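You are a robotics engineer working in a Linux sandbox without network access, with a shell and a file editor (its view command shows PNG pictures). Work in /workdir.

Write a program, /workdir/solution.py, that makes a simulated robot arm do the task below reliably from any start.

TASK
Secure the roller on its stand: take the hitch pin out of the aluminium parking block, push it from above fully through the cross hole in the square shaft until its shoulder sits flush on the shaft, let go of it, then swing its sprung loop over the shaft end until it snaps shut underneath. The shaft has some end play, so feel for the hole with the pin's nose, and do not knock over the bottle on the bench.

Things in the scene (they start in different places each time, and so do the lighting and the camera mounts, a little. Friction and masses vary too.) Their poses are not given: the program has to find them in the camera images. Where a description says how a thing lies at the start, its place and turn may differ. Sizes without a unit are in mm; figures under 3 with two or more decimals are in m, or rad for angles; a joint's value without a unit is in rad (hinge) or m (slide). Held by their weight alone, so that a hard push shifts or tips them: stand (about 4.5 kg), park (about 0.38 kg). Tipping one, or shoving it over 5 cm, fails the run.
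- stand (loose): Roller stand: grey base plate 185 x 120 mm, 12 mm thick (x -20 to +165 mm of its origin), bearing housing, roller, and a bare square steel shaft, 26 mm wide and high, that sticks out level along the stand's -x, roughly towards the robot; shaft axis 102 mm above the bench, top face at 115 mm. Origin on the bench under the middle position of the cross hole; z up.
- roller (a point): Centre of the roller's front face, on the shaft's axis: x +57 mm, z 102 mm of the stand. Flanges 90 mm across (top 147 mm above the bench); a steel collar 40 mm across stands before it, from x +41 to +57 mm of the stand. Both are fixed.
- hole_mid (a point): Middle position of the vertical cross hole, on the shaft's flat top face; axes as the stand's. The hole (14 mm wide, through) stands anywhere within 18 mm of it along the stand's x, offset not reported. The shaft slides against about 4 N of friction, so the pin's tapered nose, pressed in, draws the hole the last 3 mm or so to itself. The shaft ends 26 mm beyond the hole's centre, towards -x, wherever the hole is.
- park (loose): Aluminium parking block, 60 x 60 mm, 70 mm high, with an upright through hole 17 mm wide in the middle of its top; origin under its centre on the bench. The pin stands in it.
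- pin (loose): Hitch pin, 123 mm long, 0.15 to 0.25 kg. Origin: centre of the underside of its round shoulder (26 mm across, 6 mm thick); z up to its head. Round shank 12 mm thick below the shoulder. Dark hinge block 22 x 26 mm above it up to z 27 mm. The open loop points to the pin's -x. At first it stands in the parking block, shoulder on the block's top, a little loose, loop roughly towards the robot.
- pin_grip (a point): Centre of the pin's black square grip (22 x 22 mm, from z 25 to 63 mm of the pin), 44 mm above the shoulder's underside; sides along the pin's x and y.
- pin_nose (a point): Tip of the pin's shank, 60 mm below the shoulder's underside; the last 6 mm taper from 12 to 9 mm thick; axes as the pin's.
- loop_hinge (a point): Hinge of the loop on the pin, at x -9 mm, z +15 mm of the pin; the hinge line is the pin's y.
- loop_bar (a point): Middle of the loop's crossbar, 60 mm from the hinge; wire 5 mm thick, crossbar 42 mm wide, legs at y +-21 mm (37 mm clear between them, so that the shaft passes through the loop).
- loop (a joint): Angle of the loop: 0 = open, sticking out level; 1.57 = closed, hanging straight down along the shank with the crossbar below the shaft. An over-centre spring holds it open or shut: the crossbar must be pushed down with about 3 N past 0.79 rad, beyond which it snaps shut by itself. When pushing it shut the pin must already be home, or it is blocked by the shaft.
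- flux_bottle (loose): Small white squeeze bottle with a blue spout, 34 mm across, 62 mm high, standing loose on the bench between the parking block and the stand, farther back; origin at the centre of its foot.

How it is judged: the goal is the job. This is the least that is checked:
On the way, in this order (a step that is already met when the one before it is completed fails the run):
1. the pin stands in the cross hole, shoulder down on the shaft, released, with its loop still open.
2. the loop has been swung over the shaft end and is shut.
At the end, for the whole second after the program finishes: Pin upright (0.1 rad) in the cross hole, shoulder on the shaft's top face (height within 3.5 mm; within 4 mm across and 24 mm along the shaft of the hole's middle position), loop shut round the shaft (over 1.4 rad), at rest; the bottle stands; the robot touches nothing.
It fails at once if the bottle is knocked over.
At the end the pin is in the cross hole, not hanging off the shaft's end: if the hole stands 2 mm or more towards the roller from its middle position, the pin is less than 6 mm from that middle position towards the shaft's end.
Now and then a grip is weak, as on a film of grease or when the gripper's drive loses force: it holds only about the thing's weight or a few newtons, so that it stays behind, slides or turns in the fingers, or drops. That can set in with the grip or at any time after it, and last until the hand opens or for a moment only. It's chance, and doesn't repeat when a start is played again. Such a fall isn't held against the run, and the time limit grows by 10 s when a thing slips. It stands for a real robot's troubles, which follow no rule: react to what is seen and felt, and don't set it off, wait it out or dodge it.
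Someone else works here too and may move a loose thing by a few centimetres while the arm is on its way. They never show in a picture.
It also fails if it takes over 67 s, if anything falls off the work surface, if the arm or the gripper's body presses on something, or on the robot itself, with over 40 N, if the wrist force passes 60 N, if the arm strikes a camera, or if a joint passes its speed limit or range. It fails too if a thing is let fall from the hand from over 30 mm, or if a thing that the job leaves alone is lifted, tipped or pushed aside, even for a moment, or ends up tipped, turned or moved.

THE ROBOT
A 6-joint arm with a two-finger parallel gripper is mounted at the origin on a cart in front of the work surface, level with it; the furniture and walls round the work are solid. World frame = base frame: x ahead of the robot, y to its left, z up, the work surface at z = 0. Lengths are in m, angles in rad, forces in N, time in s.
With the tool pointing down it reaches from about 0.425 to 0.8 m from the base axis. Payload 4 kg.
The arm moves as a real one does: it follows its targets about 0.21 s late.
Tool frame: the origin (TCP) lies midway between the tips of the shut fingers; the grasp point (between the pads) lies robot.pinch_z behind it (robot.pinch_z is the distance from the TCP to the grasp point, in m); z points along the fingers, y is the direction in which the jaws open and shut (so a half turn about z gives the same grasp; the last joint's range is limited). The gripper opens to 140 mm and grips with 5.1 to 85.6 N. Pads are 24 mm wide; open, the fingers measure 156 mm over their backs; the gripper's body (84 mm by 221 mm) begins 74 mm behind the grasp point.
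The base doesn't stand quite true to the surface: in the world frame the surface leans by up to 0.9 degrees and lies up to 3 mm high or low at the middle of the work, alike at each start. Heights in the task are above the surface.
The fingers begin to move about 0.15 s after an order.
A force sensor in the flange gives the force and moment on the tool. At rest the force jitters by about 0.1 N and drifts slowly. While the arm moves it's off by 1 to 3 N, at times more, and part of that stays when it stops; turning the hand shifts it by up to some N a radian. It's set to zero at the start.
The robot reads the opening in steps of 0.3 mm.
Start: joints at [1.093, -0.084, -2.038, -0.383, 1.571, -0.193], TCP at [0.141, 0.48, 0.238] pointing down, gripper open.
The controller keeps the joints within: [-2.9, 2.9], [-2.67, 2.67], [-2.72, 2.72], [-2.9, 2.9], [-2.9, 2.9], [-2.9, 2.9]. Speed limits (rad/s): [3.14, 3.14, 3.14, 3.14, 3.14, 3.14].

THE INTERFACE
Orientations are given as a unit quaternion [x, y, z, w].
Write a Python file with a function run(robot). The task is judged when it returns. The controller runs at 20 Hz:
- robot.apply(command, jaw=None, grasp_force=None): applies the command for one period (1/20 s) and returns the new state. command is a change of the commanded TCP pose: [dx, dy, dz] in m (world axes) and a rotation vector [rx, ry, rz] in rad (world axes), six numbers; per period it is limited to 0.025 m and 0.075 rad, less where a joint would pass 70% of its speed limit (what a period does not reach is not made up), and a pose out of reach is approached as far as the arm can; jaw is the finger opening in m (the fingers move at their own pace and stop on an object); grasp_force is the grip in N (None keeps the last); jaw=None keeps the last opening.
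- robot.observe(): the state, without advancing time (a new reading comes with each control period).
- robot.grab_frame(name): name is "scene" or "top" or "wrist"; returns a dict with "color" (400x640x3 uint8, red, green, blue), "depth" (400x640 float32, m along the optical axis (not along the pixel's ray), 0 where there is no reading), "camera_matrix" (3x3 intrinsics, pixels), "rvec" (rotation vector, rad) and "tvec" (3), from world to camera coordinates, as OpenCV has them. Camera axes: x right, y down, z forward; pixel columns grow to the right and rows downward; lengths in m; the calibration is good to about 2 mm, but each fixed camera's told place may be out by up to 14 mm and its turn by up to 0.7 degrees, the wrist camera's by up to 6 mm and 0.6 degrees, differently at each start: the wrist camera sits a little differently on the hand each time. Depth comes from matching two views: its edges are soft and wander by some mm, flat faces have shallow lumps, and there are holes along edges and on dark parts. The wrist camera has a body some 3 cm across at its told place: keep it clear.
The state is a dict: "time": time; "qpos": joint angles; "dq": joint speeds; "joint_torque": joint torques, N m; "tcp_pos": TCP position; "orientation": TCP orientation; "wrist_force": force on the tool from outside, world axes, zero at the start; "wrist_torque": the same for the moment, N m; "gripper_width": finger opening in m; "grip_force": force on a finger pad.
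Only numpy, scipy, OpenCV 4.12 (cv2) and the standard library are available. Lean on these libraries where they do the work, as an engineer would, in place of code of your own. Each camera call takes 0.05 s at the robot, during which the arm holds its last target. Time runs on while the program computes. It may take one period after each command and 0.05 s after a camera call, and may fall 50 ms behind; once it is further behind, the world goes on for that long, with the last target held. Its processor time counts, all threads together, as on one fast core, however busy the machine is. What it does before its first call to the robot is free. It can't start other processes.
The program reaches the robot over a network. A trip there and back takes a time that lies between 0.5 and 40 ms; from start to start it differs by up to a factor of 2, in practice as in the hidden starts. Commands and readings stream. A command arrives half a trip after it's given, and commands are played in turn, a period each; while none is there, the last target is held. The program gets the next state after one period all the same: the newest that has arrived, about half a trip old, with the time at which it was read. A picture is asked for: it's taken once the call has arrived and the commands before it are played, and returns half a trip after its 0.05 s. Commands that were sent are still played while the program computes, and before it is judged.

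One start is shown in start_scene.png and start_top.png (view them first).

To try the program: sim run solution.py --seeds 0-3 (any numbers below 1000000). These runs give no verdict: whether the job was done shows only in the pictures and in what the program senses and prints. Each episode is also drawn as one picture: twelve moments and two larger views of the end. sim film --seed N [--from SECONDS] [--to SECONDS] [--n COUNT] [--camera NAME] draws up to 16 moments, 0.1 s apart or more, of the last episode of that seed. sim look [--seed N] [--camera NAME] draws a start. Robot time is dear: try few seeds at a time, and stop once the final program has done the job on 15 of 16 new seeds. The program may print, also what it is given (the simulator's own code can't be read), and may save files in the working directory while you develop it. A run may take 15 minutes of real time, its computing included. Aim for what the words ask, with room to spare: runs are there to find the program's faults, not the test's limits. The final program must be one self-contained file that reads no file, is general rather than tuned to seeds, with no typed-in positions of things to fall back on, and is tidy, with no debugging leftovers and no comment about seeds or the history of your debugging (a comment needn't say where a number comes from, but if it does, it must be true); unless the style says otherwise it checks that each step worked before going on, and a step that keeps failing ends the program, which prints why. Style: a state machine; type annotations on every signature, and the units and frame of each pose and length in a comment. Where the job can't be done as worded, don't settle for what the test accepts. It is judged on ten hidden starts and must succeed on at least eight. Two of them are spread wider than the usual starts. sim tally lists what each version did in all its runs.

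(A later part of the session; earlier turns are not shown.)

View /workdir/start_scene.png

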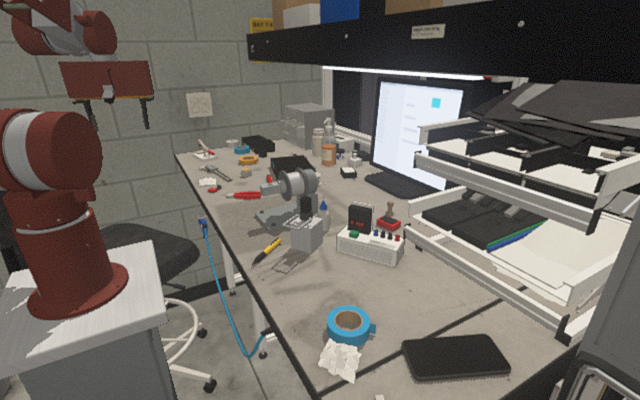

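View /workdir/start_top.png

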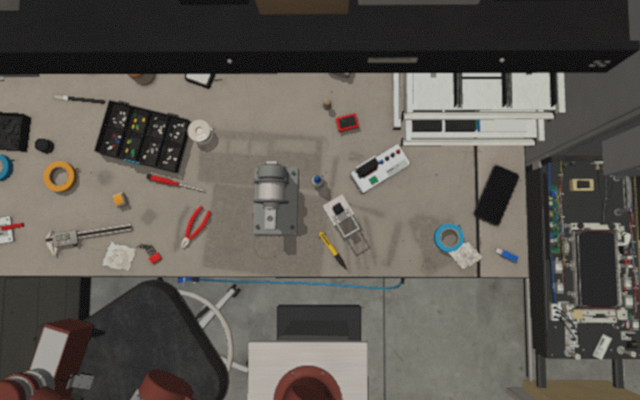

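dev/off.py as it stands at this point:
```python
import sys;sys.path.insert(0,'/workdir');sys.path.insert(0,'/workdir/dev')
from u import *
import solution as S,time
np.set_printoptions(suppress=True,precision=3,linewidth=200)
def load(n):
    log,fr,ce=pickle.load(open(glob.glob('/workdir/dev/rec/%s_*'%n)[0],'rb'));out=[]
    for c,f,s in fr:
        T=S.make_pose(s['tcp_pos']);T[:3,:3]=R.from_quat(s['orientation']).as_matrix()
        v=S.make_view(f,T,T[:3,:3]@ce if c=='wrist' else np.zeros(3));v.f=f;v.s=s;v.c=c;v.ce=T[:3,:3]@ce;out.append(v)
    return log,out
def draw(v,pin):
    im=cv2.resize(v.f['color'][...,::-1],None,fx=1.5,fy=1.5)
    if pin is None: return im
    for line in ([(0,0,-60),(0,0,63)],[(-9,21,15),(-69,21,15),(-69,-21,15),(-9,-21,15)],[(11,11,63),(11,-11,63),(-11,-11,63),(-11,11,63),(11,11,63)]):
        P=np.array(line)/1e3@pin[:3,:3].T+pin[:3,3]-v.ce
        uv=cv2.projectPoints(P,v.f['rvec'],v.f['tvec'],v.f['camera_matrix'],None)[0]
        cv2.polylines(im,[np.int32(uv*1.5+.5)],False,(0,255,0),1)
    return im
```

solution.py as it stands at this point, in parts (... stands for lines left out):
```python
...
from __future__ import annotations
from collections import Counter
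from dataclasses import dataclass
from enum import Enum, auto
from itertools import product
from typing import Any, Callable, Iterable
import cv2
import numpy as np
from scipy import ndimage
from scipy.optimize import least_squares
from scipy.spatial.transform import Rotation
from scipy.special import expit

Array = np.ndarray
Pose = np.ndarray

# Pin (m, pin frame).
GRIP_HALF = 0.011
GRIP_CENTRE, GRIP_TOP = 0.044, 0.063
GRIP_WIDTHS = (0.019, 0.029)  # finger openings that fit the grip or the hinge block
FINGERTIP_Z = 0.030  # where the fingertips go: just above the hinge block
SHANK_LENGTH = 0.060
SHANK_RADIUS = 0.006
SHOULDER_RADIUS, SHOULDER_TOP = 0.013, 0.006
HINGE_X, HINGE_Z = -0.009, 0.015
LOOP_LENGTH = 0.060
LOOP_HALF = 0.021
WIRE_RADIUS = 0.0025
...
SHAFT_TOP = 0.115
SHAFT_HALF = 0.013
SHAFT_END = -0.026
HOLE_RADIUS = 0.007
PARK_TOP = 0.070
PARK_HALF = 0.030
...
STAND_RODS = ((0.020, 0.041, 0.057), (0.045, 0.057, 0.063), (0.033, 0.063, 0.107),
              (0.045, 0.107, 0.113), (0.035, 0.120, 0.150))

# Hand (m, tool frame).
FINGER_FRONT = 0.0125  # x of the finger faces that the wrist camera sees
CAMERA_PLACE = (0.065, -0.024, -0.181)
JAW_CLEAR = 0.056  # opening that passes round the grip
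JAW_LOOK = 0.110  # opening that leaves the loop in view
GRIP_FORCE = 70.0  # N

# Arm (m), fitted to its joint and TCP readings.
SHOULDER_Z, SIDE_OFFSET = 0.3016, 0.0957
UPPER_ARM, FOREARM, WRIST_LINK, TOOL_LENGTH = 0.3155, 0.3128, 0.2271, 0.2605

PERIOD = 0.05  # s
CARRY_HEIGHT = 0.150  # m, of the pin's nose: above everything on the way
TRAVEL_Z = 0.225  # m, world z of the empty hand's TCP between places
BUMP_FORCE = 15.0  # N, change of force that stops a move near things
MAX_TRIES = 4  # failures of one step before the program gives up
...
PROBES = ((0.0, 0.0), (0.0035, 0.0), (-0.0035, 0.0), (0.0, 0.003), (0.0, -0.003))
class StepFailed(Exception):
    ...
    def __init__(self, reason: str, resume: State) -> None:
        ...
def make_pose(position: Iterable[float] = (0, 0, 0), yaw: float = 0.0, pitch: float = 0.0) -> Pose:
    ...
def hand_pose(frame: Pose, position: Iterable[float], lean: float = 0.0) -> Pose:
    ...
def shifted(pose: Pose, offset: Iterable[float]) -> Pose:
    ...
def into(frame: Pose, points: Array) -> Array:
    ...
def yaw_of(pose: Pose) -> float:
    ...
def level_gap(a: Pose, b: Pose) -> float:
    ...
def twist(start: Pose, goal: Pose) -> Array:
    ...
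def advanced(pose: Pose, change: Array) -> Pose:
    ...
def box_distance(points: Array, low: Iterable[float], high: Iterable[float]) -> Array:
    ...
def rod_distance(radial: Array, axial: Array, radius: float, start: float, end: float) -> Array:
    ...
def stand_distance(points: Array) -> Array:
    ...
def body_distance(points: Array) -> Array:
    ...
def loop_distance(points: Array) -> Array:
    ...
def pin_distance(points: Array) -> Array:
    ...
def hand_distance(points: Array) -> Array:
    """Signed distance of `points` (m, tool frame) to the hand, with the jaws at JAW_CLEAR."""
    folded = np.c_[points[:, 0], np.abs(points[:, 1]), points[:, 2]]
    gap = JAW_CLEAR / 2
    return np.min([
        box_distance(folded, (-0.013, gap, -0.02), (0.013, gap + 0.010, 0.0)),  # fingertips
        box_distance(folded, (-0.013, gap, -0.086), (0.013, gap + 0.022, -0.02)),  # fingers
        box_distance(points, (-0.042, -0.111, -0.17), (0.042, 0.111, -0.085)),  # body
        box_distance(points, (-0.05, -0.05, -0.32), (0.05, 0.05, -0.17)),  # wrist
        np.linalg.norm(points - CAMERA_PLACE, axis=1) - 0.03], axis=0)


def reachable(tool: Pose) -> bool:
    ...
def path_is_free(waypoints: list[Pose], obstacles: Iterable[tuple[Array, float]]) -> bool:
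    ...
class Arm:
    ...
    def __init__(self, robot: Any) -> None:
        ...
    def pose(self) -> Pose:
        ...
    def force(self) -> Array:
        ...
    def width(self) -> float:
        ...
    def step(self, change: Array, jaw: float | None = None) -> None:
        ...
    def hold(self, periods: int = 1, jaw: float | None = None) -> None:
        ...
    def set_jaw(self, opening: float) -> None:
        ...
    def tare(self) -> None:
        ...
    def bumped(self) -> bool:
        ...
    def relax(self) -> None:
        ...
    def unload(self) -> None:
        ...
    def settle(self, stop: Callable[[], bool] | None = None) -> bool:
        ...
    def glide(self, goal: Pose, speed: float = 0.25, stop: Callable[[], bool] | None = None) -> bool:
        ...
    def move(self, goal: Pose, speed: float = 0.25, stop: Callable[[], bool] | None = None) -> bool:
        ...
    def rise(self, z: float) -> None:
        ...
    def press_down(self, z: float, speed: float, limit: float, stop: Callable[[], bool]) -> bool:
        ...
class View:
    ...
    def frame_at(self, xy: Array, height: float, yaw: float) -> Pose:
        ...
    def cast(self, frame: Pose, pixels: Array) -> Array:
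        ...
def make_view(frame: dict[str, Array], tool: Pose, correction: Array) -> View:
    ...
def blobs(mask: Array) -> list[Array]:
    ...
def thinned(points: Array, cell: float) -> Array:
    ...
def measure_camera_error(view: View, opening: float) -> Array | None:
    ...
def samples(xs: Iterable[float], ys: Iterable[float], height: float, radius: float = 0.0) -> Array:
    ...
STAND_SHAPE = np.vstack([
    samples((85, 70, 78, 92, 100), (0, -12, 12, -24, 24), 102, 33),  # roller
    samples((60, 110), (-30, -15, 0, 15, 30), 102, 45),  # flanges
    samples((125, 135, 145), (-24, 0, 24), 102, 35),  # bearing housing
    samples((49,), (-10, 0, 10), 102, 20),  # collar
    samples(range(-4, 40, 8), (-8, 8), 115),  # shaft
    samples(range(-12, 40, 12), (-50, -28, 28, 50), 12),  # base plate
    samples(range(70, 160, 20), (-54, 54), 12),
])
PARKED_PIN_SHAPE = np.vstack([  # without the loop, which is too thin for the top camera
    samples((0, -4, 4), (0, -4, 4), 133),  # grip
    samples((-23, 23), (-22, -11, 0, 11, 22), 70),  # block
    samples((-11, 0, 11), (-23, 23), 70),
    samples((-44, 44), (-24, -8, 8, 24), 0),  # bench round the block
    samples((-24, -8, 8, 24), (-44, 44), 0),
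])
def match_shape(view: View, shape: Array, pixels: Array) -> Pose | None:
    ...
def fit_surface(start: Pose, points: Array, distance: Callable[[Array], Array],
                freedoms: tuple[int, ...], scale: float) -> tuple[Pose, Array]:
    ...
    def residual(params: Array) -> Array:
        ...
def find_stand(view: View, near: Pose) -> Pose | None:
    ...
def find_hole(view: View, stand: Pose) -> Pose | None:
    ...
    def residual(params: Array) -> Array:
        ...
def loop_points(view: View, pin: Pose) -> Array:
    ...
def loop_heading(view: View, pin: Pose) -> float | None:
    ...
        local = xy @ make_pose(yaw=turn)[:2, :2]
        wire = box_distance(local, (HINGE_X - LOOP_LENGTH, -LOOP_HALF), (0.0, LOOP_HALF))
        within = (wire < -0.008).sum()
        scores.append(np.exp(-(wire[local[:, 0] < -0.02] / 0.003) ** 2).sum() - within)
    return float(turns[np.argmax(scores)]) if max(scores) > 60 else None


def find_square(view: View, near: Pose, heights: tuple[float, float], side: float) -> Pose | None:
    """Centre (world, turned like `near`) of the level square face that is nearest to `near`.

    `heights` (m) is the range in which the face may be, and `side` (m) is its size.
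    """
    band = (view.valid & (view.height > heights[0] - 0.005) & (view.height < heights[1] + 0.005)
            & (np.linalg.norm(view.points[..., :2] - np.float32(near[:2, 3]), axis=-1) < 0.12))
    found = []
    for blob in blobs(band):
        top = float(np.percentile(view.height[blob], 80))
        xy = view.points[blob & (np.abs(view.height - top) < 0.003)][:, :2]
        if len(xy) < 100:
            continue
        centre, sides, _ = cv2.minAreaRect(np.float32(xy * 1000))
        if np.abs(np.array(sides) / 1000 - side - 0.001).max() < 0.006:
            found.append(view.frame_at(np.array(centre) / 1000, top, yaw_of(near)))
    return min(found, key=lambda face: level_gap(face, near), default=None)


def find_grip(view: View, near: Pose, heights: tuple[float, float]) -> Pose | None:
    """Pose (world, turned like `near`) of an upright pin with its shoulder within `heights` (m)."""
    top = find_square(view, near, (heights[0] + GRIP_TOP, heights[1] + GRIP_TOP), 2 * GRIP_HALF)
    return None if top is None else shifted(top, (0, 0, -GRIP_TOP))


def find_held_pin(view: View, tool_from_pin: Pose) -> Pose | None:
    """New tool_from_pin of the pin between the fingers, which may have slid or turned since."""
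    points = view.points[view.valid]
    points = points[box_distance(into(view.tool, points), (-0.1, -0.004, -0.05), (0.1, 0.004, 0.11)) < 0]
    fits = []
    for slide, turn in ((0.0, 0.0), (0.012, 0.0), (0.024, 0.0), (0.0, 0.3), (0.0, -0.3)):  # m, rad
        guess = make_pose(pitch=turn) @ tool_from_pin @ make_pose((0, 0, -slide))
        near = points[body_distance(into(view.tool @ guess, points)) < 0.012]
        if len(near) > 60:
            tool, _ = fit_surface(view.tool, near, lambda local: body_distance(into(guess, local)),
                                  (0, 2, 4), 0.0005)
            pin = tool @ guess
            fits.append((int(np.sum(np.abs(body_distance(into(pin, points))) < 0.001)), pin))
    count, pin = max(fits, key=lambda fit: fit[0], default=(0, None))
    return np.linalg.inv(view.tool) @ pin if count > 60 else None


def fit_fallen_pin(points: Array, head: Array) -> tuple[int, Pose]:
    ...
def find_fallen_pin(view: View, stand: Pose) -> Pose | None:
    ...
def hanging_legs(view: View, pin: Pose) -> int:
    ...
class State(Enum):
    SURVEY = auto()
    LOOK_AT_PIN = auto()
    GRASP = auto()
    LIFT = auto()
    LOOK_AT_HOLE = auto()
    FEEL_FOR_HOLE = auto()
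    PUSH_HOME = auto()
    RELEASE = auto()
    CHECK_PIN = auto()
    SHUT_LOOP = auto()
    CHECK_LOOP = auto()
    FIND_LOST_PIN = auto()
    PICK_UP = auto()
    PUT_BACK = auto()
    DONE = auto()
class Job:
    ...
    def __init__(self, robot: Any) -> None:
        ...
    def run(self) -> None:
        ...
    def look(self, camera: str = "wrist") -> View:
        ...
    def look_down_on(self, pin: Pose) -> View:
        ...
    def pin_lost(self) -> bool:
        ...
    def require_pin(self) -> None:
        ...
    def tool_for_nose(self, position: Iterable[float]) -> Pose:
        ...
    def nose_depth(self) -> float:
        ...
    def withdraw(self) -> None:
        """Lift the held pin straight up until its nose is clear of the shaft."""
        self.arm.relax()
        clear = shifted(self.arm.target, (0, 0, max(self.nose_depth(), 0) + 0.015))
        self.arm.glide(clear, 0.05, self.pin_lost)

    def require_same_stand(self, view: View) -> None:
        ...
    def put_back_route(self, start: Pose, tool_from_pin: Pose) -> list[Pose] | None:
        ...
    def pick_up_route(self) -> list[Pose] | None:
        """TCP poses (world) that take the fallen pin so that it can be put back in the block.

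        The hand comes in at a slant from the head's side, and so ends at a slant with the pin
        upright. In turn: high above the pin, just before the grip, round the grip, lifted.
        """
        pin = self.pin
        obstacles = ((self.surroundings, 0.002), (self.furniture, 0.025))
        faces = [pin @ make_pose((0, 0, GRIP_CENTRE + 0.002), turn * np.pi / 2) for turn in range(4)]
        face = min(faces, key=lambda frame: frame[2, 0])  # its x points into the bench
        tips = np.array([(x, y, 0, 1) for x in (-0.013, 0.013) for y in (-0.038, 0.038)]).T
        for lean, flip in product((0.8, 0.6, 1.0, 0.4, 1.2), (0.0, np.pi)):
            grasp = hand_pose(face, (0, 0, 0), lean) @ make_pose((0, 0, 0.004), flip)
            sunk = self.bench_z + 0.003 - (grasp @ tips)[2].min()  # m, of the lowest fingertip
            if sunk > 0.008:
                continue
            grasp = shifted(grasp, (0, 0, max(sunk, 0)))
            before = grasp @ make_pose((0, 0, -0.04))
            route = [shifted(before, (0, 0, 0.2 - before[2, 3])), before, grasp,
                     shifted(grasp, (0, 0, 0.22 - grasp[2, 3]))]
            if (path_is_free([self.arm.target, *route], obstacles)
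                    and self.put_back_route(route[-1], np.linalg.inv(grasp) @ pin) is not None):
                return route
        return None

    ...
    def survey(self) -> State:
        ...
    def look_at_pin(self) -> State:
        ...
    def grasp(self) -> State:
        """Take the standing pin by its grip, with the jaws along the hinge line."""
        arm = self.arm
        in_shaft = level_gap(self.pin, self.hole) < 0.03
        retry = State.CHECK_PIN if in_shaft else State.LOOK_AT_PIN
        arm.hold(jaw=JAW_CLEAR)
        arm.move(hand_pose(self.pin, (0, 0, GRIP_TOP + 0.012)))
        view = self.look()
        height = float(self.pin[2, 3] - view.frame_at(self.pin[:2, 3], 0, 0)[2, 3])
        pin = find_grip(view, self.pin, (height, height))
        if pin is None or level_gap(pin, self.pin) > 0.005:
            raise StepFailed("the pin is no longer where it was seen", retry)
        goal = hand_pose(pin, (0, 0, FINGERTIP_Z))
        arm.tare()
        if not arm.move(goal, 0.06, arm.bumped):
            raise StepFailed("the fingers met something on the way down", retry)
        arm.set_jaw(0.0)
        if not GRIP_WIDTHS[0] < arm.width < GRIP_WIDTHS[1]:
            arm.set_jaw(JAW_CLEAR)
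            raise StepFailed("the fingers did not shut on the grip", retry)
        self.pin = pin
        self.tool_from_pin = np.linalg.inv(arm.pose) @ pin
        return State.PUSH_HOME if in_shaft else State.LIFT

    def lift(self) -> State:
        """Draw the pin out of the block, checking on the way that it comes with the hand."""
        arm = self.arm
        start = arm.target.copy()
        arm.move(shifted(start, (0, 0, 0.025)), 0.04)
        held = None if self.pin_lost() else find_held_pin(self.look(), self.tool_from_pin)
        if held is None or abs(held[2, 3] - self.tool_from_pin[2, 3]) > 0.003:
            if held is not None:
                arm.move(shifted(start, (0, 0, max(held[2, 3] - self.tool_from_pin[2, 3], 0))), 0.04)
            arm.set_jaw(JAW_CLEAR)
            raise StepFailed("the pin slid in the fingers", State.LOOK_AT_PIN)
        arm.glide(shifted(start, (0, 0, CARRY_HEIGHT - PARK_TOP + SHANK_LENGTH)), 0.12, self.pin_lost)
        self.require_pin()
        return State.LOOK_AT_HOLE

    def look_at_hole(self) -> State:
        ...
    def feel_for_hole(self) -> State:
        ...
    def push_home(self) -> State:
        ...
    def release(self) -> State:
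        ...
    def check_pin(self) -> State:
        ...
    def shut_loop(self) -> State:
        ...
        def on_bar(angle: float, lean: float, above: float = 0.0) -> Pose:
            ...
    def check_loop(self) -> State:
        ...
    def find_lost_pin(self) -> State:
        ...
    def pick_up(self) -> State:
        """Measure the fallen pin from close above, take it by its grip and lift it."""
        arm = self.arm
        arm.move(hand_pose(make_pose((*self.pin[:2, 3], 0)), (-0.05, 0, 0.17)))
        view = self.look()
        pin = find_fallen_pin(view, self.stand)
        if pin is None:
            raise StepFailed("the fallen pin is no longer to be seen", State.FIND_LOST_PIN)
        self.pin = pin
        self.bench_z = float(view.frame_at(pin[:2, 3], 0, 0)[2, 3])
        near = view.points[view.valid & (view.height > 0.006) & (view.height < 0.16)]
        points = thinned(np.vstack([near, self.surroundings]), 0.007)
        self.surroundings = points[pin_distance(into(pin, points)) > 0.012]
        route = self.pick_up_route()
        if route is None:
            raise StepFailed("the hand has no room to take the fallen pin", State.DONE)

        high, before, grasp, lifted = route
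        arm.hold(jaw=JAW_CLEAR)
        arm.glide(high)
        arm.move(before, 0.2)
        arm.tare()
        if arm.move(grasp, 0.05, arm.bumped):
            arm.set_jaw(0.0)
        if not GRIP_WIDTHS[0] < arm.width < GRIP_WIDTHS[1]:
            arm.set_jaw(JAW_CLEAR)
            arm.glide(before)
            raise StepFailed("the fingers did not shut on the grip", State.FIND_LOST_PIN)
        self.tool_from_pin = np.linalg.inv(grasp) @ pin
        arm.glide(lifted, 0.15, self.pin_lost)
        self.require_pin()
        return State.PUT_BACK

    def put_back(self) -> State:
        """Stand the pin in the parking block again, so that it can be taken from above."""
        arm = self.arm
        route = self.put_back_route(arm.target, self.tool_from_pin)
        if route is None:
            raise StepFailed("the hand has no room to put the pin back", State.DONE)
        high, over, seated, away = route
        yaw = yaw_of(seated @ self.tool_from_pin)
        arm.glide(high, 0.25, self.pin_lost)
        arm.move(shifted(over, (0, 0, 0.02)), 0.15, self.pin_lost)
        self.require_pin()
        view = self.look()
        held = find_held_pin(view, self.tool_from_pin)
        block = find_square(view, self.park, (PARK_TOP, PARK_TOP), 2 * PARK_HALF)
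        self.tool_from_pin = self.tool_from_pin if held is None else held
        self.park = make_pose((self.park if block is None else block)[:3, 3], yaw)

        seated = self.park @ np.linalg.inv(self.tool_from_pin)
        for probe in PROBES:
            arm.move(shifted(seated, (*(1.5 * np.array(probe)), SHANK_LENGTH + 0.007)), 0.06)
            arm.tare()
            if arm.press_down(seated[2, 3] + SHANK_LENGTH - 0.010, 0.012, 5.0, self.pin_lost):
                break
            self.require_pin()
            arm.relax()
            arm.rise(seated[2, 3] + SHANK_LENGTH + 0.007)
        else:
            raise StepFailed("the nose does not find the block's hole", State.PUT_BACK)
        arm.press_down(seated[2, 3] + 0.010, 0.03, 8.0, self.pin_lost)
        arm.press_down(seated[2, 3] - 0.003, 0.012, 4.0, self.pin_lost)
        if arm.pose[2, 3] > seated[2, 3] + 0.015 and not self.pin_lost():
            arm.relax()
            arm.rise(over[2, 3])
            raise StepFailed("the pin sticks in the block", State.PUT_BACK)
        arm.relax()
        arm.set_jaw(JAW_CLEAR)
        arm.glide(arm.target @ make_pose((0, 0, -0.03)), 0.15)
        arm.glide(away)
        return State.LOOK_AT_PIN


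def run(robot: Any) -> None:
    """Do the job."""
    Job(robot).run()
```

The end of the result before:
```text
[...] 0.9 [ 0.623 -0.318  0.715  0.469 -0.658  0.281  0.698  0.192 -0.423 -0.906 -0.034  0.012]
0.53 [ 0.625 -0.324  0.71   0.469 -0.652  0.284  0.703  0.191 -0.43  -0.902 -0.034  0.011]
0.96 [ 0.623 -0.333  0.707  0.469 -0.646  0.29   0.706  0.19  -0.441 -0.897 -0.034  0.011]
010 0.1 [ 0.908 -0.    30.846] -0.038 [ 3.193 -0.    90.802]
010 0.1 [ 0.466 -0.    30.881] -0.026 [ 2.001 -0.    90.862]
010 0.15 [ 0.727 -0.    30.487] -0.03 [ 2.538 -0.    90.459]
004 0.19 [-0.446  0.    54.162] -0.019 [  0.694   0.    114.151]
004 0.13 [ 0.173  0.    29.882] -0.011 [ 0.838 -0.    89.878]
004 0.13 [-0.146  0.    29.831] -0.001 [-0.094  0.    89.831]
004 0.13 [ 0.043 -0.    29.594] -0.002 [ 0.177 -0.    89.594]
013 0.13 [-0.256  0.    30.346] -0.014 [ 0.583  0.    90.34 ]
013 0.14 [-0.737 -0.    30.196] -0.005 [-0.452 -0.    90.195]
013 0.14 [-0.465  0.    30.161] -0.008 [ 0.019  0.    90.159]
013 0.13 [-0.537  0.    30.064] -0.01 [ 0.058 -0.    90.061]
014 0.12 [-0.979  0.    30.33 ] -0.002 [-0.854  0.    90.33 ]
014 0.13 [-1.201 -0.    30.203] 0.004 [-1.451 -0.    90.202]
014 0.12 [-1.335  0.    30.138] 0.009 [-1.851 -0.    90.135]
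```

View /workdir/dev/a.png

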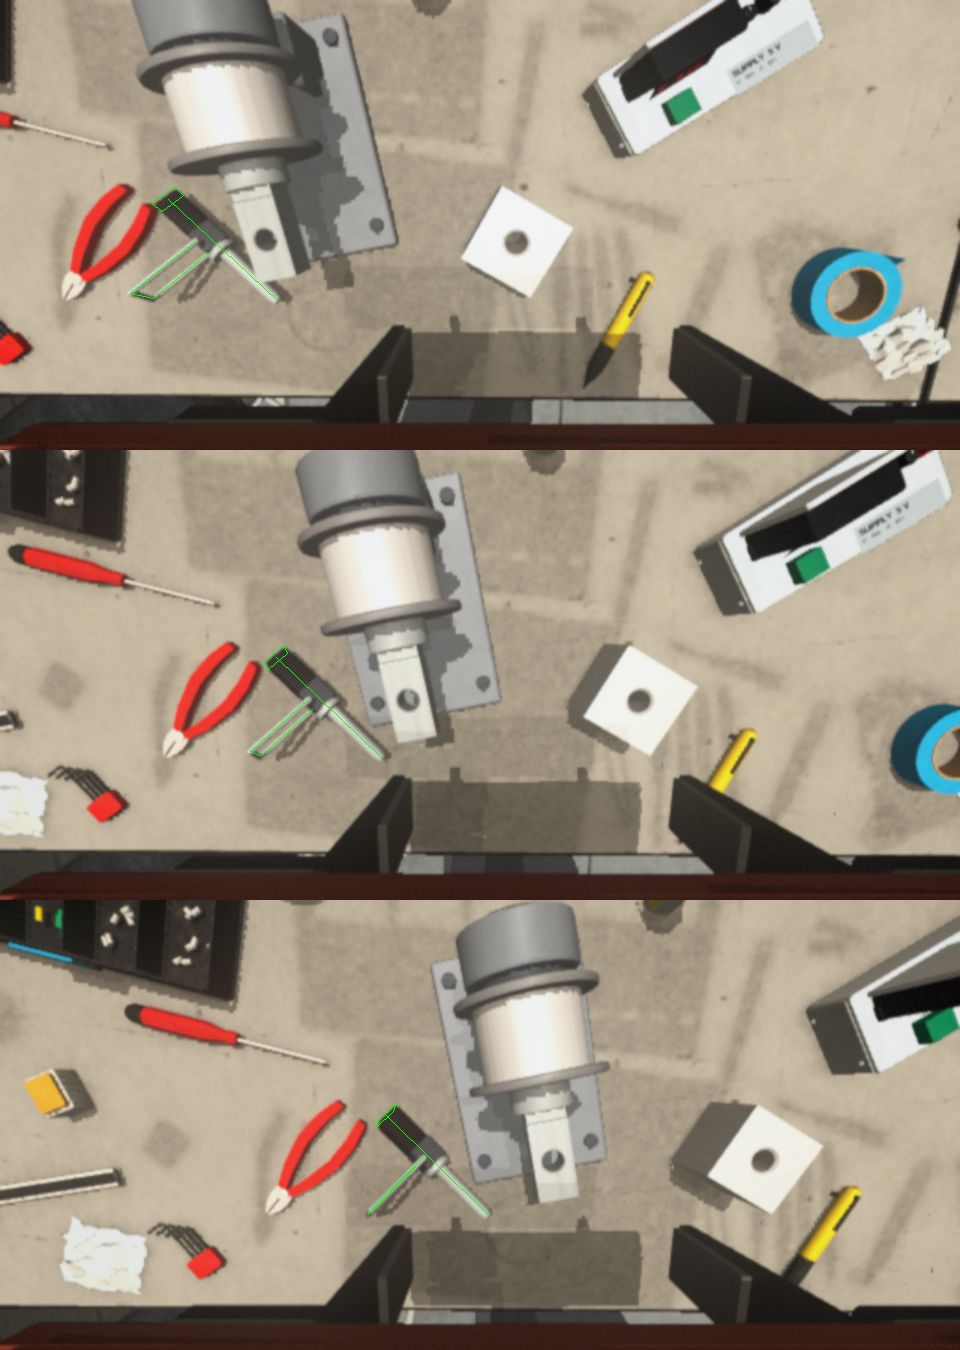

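```bash
cd /workdir; python3 - <<'E'
s=open('solution.py').read()
def rep(a,b):
    global s
    assert s.count(a)==1,(s.count(a),a)
    s=s.replace(a,b)
def between(a,b,new):
    global s
    i=s.index(a);j=s.index(b,i);s=s[:i]+new+s[j:]
rep("(-0.1, -0.004, -0.05), (0.1, 0.004, 0.11)","(-0.1, -0.008, -0.05), (0.1, 0.008, 0.11)")
rep("GRIP_WIDTHS = (0.019, 0.029)  # finger openings that fit the grip or the hinge block","GRIP_WIDTHS = (0.019, 0.033)  # finger openings that fit the grip, by its faces or its corners")
rep("JAW_LOOK =","JAW_NARROW = 0.046  # the same, for a pin that lies among other things\nJAW_LOOK =")
rep("with the jaws at JAW_CLEAR","with the jaws at JAW_NARROW")
rep("gap = JAW_CLEAR / 2","gap = JAW_NARROW / 2")
between("        faces = [pin @","        for lean, flip in",'''        # At the grip: z along the pin, y level, x into the bench.
        grip = pin @ make_pose((0, 0, GRIP_CENTRE + 0.002), np.arctan2(-pin[2, 1], -pin[2, 0]))
        tips = np.array([(x, 0, 0, 1) for x in (-FINGER_FRONT, FINGER_FRONT)]).T  # m, tool frame
''')
rep("hand_pose(face, (0, 0, 0), lean)","hand_pose(grip, (0, 0, 0), -lean)")
rep("        arm.hold(jaw=JAW_CLEAR)\n        arm.glide(high)","        arm.hold(jaw=JAW_NARROW)\n        arm.glide(high)")
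rep("            arm.set_jaw(JAW_CLEAR)\n            arm.glide(before)","            arm.set_jaw(JAW_NARROW)\n            arm.glide(before)")
rep("        arm.relax()\n        arm.set_jaw(JAW_CLEAR)\n        arm.glide(arm.target @","        arm.relax()\n        arm.set_jaw(JAW_NARROW)\n        arm.glide(arm.target @")
open('solution.py','w').write(s)
E
cat > dev/t2.py <<'E'
from off import *
log,V=load('010')
H=S.hand_pose(np.eye(4),(0,0,.03)); H=np.linalg.inv(H)
for n in('010','004','013','014','015','012'):
  log,V2=load(n)
  print(n,[round((S.find_held_pin(v,H)@[0,0,-.06,1])[0]*1e3,1) for v in V2 if v.c=='wrist' and .019<v.s['gripper_width']<.03])
class Rb:
    def observe(s): return V[-1].s
j=S.Job(Rb());v=V[-1];j.stand=S.make_pose((.482,.1055,-.002),.197);j.park=S.make_pose((.4826,-.0564,.068))
j.pin=S.find_fallen_pin(v,j.stand);j.bench_z=v.frame_at(j.pin[:2,3],0,0)[2,3]
p=S.thinned(v.points[v.valid&(v.height>.006)&(v.height<.16)],.007);j.surroundings=p[S.pin_distance(S.into(j.pin,p))>.012];print(len(p))
t=time.time();r=j.pick_up_route();print(time.time()-t,j.pin,r[2],sep='\n')
print(j.put_back_route(r[3],np.linalg.inv(r[2])@j.pin)[2])
E
python3 dev/t2.py
```

```text
010 [np.float64(3.4), np.float64(2.3), np.float64(2.6)]
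004 [np.float64(0.8), np.float64(0.9), np.float64(-0.2), np.float64(0.2)]
013 [np.float64(0.4), np.float64(-0.3), np.float64(0.1), np.float64(0.1)]
014 [np.float64(-0.8), np.float64(-1.2), np.float64(-1.2)]
015 [np.float64(0.8), np.float64(0.3), np.float64(0.3)]
012 [np.float64(-0.1), np.float64(-0.8), np.float64(-0.7)]
4386
Traceback (most recent call last):
  File "/workdir/dev/t2.py", line 12, in <module>
    t=time.time();r=j.pick_up_route();print(time.time()-t,j.pin,r[2],sep='\n')
                                                                ~^^^
TypeError: 'NoneType' object is not subscriptable
```

```bash
cd /workdir; sed -i 's/hand_pose(grip, (0, 0, 0), -lean)/hand_pose(grip, (0, 0, 0), lean)/' solution.py; python3 dev/t2.py | tail -14
cat > dev/drop.py <<'E'
exec(open('/workdir/dev/wrap.py').read().replace('def run(robot','def run0(robot'))
trace('find_fallen_pin');trace('find_square')
def run(robot):
    def patch(job,r):
        orig=r.apply;st={'n':0,'done':0};rng=np.random.default_rng();frac=rng.uniform(.15,.9)
        def ap(c,jaw=None,grasp_force=None):
            s=job.arm.state;p=s['tcp_pos']
            f=(p[1]-job.park[1,3])/(job.hole[1,3]-job.park[1,3]+1e-9)
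            if not st['done'] and .019<s['gripper_width']<.03 and p[2]>.2 and f>frac: st['done']=1;jaw=.027;print('DROP',s['time'],p)
            elif st['done']:
                st['done']+=1
                if st['done']==6: jaw=0.
            return orig(c,jaw=jaw,grasp_force=grasp_force)
        r.apply=ap
    run0(robot,patch)
E
sim run dev/drop.py --seeds 15-17 > dev/out.txt; grep -v '^ *\. \(find_grip\|measure\|hang\|find_square N\)' dev/out.txt
```

```text
010 [np.float64(3.4), np.float64(2.3), np.float64(2.6)]
004 [np.float64(0.8), np.float64(0.9), np.float64(-0.2), np.float64(0.2)]
013 [np.float64(0.4), np.float64(-0.3), np.float64(0.1), np.float64(0.1)]
014 [np.float64(-0.8), np.float64(-1.2), np.float64(-1.2)]
015 [np.float64(0.8), np.float64(0.3), np.float64(0.3)]
012 [np.float64(-0.1), np.float64(-0.8), np.float64(-0.7)]
4386
seed 15: ran (21.47 s, 2.17 s of it while the program computed)
  peaks (forces smoothed over 0.04 s; joint_speed as a share of its limit): {'wrist_N': 3.26, 'joint_speed': 0.49}
  printed:
      0.0 s  SURVEY
      0.6 s  LOOK_AT_PIN
                . find_square [529.1 -52.1 131.9] yaw 0.000 zx 0.000 zz 1.00
                . loop_heading 0.18000000000000171
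      4.3 s  GRASP
                . find_square [529.2 -52.  132. ] yaw 0.180 zx 0.000 zz 1.00
      7.3 s  LIFT
                . find_held_pin [ 0.2 -0.2 30.2] yaw -0.000 zx -0.001 zz -1.00
      9.9 s  LOOK_AT_HOLE
    DROP 10.7083 [0.51456063 0.10504164 0.24043022]
             LOOK_AT_HOLE failed: the pin has slipped out of the fingers
     11.3 s  FIND_LOST_PIN
                . find_stand [538.6 111.9  -3. ] yaw -0.322 zx 0.000 zz 1.00
                . find_fallen_pin None
                . find_stand [538.7 112.   -2.3] yaw -0.322 zx 0.000 zz 1.00
                . find_fallen_pin None
                . find_stand [539.5 111.7  -1.6] yaw -0.325 zx 0.000 zz 1.00
                . find_fallen_pin [421.8 155.1  10.9] yaw -0.401 zx -0.880 zz -0.04
     17.1 s  PICK_UP
                . find_fallen_pin [418.8 158.4   7.9] yaw 0.556 zx -0.796 zz -0.02
             PICK_UP failed: the hand has no room to take the fallen pin
    Giving up in PICK_UP: the hand has no room to take the fallen pin
    /workdir/dev/rec/017_1729.pkl
seed 16: ran (29.52 s, 2.12 s of it while the program computed)
  peaks (forces smoothed over 0.04 s; joint_speed as a share of its limit): {'wrist_N': 3.35, 'joint_speed': 0.44}; upsets: ['stand was moved 20 mm at 12.9 s']
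  printed:
      0.0 s  SURVEY
      0.5 s  LOOK_AT_PIN
                . find_square [ 477.9 -228.1  132.8] yaw 0.000 zx 0.000 zz 1.00
                . loop_heading -0.7199999999999991
                . find_square [ 478.1 -228.9  132.9] yaw -0.720 zx 0.000 zz 1.00
                . loop_heading 1.5543122344752192e-15
      6.5 s  GRASP
                . find_square [ 478.3 -228.6  132.8] yaw -0.720 zx 0.000 zz 1.00
      9.4 s  LIFT
                . find_held_pin [ 0.5  0.  30.1] yaw -0.000 zx -0.007 zz -1.00
     11.6 s  LOOK_AT_HOLE
    DROP 12.825 [0.42051289 0.01799664 0.24059726]
             LOOK_AT_HOLE failed: the pin has slipped out of the fingers
     13.5 s  FIND_LOST_PIN
                . find_stand [455.8 168.3  -4.1] yaw -0.109 zx 0.000 zz 1.00
                . find_fallen_pin None
                . find_stand [455.7 168.1  -4.1] yaw -0.107 zx 0.000 zz 1.00
                . find_fallen_pin None
                . find_stand None
                . find_fallen_pin None
                . find_stand [456.7 169.5  -3.9] yaw -0.120 zx 0.000 zz 1.00
                . find_fallen_pin None
                . find_stand [455.2 168.4  -3.8] yaw -0.107 zx 0.000 zz 1.00
                . find_fallen_pin None
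                . find_stand None
                . find_fallen_pin [ 538.4 -503.3    5.6] yaw 0.873 zx -0.743 zz -0.09
     25.6 s  PICK_UP
                . find_fallen_pin [ 538.3 -522.     5.4] yaw -2.734 zx -0.418 zz -0.08
             PICK_UP failed: the hand has no room to take the fallen pin
    Giving up in PICK_UP: the hand has no room to take the fallen pin
    /workdir/dev/rec/018_1732.pkl
seed 17: ran (17.07 s, 1.27 s of it while the program computed)
  peaks (forces smoothed over 0.04 s; joint_speed as a share of its limit): {'wrist_N': 2.93, 'joint_speed': 0.47}
  printed:
      0.0 s  SURVEY
      0.6 s  LOOK_AT_PIN
                . find_square [ 447.  -258.2  134.4] yaw 0.000 zx 0.000 zz 1.00
                . loop_heading 0.010000000000001563
      4.8 s  GRASP
                . find_square [ 446.9 -257.9  134.3] yaw 0.010 zx 0.000 zz 1.00
      7.8 s  LIFT
                . find_held_pin [ 0.7  0.  29.8] yaw -0.000 zx -0.017 zz -1.00
      9.9 s  LOOK_AT_HOLE
    DROP 10.8917 [ 0.41127785 -0.06951748  0.24102118]
             LOOK_AT_HOLE failed: the pin has slipped out of the fingers
     11.4 s  FIND_LOST_PIN
                . find_stand [443.9  38.3  -1. ] yaw -0.098 zx 0.000 zz 1.00
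                . find_fallen_pin [413.7 179.7  12.3] yaw -2.389 zx -0.664 zz -0.05
     13.4 s  PICK_UP
                . find_fallen_pin [412.8 179.4  12.9] yaw -2.391 zx -0.660 zz -0.06
             PICK_UP failed: the hand has no room to take the fallen pin
    Giving up in PICK_UP: the hand has no room to take the fallen pin
    /workdir/dev/rec/016_1731.pkl
seed 15 drawn, picture: /workdir/pics/film_22_15.png
seed 16 drawn, picture: /workdir/pics/film_22_16.png
seed 17 drawn, picture: /workdir/pics/film_22_17.png
3 run
Traceback (most recent call last):
  File "/workdir/dev/t2.py", line 12, in <module>
    t=time.time();r=j.pick_up_route();print(time.time()-t,j.pin,r[2],sep='\n')
                                                                ~^^^
TypeError: 'NoneType' object is not subscriptable
```

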